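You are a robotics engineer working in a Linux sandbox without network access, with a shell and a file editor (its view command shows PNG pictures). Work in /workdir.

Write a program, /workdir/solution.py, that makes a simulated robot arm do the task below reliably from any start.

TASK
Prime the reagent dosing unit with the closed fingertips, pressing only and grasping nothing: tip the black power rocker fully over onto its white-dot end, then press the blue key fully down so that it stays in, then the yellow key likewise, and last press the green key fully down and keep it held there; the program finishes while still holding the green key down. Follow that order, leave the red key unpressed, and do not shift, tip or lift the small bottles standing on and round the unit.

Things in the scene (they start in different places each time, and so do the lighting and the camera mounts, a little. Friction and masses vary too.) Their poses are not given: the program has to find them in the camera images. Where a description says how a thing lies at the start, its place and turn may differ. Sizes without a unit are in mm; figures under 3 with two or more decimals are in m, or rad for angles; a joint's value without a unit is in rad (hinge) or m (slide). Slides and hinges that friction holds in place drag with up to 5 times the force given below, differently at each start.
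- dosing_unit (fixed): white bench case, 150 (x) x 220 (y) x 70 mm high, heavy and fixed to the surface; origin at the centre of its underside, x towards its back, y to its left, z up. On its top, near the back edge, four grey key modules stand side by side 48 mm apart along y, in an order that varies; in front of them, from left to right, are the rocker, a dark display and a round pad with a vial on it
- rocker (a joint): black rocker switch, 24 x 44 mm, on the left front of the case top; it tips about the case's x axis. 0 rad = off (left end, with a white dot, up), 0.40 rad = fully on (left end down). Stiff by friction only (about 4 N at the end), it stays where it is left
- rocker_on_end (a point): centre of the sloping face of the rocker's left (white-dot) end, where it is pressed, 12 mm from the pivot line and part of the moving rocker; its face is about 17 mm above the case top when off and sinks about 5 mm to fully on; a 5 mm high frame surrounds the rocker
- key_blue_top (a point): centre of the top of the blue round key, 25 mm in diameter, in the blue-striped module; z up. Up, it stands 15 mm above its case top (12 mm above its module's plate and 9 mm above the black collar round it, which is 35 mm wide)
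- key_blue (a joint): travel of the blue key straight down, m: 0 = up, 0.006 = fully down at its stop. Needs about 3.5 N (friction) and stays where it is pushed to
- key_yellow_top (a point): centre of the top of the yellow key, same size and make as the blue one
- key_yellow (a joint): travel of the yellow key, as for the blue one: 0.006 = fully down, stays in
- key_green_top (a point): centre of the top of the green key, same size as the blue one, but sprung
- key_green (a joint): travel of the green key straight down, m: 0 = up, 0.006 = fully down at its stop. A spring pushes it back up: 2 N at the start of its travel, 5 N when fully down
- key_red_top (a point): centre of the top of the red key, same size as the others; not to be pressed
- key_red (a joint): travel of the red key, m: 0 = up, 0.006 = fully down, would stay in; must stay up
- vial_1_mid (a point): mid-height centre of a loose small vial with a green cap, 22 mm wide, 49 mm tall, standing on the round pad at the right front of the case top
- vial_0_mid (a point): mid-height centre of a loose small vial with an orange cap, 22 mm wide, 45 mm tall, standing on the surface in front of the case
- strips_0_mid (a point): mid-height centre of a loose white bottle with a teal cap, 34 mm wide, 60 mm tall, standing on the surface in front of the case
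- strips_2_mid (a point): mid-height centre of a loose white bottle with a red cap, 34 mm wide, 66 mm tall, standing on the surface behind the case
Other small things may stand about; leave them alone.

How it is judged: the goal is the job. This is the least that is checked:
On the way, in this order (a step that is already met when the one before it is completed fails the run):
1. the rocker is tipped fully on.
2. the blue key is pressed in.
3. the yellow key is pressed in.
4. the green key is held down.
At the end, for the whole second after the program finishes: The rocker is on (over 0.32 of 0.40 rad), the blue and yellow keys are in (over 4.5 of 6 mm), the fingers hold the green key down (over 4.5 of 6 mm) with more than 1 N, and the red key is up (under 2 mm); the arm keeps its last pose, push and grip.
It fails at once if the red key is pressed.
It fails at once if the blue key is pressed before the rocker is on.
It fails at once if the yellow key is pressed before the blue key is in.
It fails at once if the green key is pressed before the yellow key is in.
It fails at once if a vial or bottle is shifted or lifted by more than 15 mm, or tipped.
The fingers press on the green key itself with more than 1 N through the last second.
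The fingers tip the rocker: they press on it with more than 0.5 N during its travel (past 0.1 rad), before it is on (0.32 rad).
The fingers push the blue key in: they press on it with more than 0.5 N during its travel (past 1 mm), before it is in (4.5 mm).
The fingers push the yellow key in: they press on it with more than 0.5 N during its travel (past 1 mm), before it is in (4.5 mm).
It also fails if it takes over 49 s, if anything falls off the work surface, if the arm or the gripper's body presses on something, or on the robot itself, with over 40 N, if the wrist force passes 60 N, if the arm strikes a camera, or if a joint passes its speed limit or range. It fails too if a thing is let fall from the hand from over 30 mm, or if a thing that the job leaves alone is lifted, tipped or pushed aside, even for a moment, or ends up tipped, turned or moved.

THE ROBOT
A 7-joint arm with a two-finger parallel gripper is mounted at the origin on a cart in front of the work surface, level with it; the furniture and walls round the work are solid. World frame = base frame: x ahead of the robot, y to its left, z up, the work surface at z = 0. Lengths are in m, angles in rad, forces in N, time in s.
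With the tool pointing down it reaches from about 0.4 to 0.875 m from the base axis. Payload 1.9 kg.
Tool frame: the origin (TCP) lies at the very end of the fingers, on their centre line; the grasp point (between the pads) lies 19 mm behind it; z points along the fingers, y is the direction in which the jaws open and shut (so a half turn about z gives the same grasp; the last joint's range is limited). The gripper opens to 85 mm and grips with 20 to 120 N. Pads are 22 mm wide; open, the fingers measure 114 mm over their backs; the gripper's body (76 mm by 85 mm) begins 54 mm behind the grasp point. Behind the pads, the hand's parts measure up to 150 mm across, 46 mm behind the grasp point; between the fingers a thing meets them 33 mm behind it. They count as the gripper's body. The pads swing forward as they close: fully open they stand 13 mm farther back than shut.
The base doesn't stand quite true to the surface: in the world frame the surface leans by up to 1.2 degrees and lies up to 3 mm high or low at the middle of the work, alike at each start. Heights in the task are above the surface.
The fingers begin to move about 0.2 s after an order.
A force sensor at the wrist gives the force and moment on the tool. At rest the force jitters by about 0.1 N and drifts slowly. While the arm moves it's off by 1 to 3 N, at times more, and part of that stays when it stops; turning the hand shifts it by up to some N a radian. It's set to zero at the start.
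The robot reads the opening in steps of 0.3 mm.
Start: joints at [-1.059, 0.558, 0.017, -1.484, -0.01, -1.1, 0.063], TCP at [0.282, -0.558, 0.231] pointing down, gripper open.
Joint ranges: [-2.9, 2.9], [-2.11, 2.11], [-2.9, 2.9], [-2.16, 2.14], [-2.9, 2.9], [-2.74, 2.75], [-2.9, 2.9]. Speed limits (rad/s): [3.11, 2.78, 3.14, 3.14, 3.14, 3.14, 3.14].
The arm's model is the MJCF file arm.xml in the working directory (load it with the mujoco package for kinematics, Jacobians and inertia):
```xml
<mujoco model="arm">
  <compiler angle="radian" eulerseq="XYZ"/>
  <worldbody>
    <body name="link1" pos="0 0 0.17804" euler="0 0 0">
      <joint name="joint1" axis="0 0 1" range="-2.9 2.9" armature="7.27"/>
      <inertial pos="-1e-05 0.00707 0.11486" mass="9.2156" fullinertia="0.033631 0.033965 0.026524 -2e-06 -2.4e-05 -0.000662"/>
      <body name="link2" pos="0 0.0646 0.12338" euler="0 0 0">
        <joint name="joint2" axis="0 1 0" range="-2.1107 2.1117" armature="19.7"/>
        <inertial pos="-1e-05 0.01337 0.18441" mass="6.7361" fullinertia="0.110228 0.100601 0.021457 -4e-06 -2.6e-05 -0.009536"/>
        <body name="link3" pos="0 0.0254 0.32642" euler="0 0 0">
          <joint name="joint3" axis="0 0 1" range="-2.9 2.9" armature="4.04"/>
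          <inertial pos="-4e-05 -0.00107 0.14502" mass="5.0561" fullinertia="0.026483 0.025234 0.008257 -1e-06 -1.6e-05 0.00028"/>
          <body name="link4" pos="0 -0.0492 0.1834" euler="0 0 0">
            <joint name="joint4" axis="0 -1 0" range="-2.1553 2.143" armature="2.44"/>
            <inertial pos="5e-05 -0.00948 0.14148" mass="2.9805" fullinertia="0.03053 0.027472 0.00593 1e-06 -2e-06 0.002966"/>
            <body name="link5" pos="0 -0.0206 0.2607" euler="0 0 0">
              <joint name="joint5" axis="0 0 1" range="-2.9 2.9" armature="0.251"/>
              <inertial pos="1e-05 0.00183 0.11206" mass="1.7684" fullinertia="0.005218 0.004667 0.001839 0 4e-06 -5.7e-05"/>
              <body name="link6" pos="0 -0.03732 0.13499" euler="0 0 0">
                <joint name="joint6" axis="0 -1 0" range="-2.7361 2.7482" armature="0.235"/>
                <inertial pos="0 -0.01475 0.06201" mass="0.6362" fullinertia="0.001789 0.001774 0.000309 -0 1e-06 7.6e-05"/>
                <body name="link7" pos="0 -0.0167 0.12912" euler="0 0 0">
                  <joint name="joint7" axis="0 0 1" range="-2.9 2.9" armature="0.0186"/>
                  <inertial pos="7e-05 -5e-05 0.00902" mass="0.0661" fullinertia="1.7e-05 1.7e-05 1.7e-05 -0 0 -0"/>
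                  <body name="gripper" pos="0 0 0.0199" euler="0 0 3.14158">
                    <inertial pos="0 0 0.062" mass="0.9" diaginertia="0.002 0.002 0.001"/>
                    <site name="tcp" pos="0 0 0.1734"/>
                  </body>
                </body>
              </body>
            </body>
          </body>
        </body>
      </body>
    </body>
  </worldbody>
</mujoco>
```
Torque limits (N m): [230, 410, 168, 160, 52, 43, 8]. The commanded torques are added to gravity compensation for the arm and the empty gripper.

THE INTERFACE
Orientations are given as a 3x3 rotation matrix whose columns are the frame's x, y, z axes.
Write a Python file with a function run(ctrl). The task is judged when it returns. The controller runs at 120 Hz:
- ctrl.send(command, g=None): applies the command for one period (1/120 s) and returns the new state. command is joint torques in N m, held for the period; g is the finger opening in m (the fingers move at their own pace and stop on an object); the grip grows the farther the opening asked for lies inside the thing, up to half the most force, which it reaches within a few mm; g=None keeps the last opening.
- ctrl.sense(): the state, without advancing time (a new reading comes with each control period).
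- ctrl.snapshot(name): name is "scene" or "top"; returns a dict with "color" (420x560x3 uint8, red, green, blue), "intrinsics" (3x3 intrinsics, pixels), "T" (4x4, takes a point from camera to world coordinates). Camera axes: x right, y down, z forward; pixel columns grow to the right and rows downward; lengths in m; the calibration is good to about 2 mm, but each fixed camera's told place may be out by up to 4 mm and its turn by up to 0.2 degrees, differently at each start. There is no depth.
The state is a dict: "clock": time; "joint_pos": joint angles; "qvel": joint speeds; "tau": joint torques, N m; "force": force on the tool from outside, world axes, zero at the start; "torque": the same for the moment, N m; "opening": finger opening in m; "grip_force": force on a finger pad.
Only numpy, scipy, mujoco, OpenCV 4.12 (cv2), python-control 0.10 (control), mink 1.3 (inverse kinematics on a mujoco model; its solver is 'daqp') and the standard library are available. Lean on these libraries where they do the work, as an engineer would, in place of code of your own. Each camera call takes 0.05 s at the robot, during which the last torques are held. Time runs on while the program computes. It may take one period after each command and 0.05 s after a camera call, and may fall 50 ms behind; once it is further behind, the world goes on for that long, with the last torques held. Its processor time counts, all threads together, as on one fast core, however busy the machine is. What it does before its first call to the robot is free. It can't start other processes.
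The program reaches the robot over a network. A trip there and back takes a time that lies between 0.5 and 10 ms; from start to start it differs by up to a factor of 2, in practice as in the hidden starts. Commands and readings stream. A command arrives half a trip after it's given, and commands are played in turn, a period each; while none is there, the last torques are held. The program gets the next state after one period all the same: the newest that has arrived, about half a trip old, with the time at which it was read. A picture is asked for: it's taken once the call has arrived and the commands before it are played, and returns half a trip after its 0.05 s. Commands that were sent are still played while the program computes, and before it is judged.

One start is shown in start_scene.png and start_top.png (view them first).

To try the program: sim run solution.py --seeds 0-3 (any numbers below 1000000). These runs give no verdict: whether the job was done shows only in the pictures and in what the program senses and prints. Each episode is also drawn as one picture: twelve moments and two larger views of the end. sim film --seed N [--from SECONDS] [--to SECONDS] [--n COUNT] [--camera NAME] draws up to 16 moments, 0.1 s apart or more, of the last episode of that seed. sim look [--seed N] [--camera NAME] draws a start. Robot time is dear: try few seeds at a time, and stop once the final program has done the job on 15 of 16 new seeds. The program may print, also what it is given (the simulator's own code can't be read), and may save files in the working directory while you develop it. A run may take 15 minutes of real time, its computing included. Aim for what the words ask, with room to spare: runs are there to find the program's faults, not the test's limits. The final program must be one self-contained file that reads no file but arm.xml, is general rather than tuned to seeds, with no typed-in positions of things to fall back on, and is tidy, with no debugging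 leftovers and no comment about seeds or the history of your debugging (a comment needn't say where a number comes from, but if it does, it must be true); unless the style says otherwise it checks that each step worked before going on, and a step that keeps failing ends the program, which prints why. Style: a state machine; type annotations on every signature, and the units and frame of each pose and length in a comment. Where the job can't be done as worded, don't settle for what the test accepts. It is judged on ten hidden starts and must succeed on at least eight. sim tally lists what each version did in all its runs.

View /workdir/start_scene.png

View /workdir/start_top.png

```bash
cd /workdir; ls -la; sim --help; sim run --help; sim look --help; sim film --help; nproc
```

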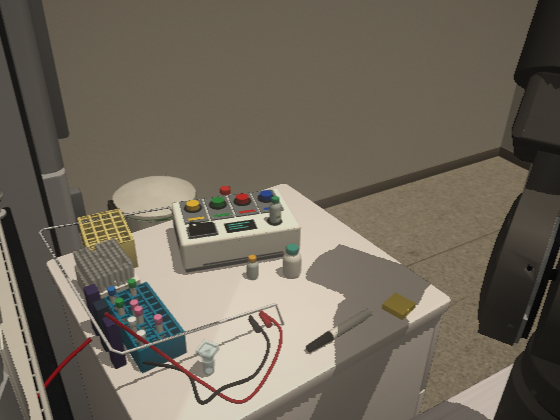

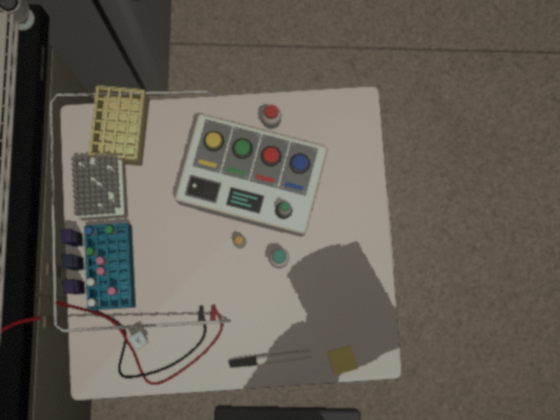

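```text
total 576
drwxr-xr-x  3 agent agent   4096 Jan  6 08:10 .
drwxr-xr-x 23 root  root    4096 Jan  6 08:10 ..
-rw-r--r--  1 agent agent   2421 Jan  1  1970 arm.xml
drwxr-xr-x  2 agent agent   4096 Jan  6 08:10 pics
-rw-r--r--  1 agent agent 279698 Jan  1  1970 start_scene.png
-rw-r--r--  1 agent agent 288267 Jan  1  1970 start_top.png
usage: sim [-h] {run,look,film,tally} ...

positional arguments:
  {run,look,film,tally}

options:
  -h, --help            show this help message and exit
usage: sim run [-h] [--seeds SEEDS] [--film] program

positional arguments:
  program

options:
  -h, --help     show this help message and exit
  --seeds SEEDS
  --film
usage: sim look [-h] [--seed SEED] [--camera CAMERA]

options:
  -h, --help       show this help message and exit
  --seed SEED
  --camera CAMERA
usage: sim film [-h] [--seed SEED] [--from START] [--to STOP] [--n N]
                [--camera CAMERA]

options:
  -h, --help       show this help message and exit
  --seed SEED
  --from START
  --to STOP
  --n N
  --camera CAMERA
4
```

```bash
cd /workdir; mkdir -p data; cat > capture.py <<'E'
import numpy as np, pickle, time
def run(ctrl):
    s=ctrl.sense()
    d={'s':s}
    for n in ('top','scene'):
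        d[n]=ctrl.snapshot(n)
    d['top2']=ctrl.snapshot('top')
    key=int(time.time()*1000)
    pickle.dump(d,open(f'data/cap_{key}.pkl','wb'))
    np.set_printoptions(precision=4,suppress=True)
    print(key,s, d['top']['T'],d['top']['intrinsics'],d['scene']['T'],d['scene']['intrinsics'],sep='\n')
E
sim run capture.py --seeds 0-1; ls data pics
```

```text
seed 0: ran (1.47 s)
  peaks (forces smoothed over 0.04 s; joint_speed as a share of its limit): {'wrist_N': 0.06, 'joint_speed': 0.0}
  printed:
    1799223074394
    {'clock': 0.0, 'joint_pos': array([-1.0588,  0.5589,  0.0174, -1.4848, -0.0102, -1.0996,  0.0626]), 'qvel': array([-0.0017, -0.0007, -0.0014, -0.0001,  0.0008,  0.0027,  0.0003]), 'tau': array([  0.3966, -50.1315,  -2.2026,  15.0615,  -0.7022,   0.0184,
             0.0267]), 'force': array([0., 0., 0.]), 'torque': array([-0.0032, -0.002 , -0.0048]), 'grip_force': 0.0, 'opening': 0.08544900000000001}
    [[ 0.0041 -0.9927  0.1204  0.4182]
     [-1.     -0.004   0.001   0.0626]
     [-0.0005 -0.1204 -0.9927  1.3913]
     [ 0.      0.      0.      1.    ]]
    [[828.9505   0.     271.4461]
     [  0.     828.9505 218.3937]
     [  0.       0.       1.    ]]
    [[-0.5126 -0.4713  0.7177 -0.1357]
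     [-0.8584  0.3001 -0.416   0.4275]
     [-0.0193 -0.8294 -0.5584  0.614 ]
     [ 0.      0.      0.      1.    ]]
    [[542.0467   0.     278.1255]
     [  0.     542.0467 214.483 ]
     [  0.       0.       1.    ]]
seed 1: ran (1.47 s)
  peaks (forces smoothed over 0.04 s; joint_speed as a share of its limit): {'wrist_N': 0.06, 'joint_speed': 0.0}
  printed:
    1799223074328
    {'clock': 0.0, 'joint_pos': array([-1.0588,  0.5589,  0.0174, -1.4848, -0.0102, -1.0996,  0.0626]), 'qvel': array([-0.0015, -0.0001,  0.0019,  0.0014,  0.001 ,  0.0014,  0.0008]), 'tau': array([  0.4005, -50.1025,  -2.1887,  15.096 ,  -0.6764,   0.0295,
             0.0263]), 'force': array([0., 0., 0.]), 'torque': array([ 0.0047, -0.0107,  0.0032]), 'grip_force': 0.0, 'opening': 0.08544900000000001}
    [[-0.0192 -0.9952  0.0958  0.4204]
     [-0.9998  0.0188 -0.0053  0.0512]
     [ 0.0035 -0.0959 -0.9954  1.3884]
     [ 0.      0.      0.      1.    ]]
    [[828.9505   0.     271.4461]
     [  0.     828.9505 218.3937]
     [  0.       0.       1.    ]]
    [[-0.4763 -0.4898  0.7302 -0.1203]
     [-0.8793  0.2657 -0.3953  0.4453]
     [-0.0004 -0.8304 -0.5572  0.6184]
     [ 0.      0.      0.      1.    ]]
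    [[542.0467   0.     278.1255]
     [  0.     542.0467 214.483 ]
     [  0.       0.       1.    ]]
2 run
data:
cap_1799223074328.pkl
cap_1799223074394.pkl

pics:
```

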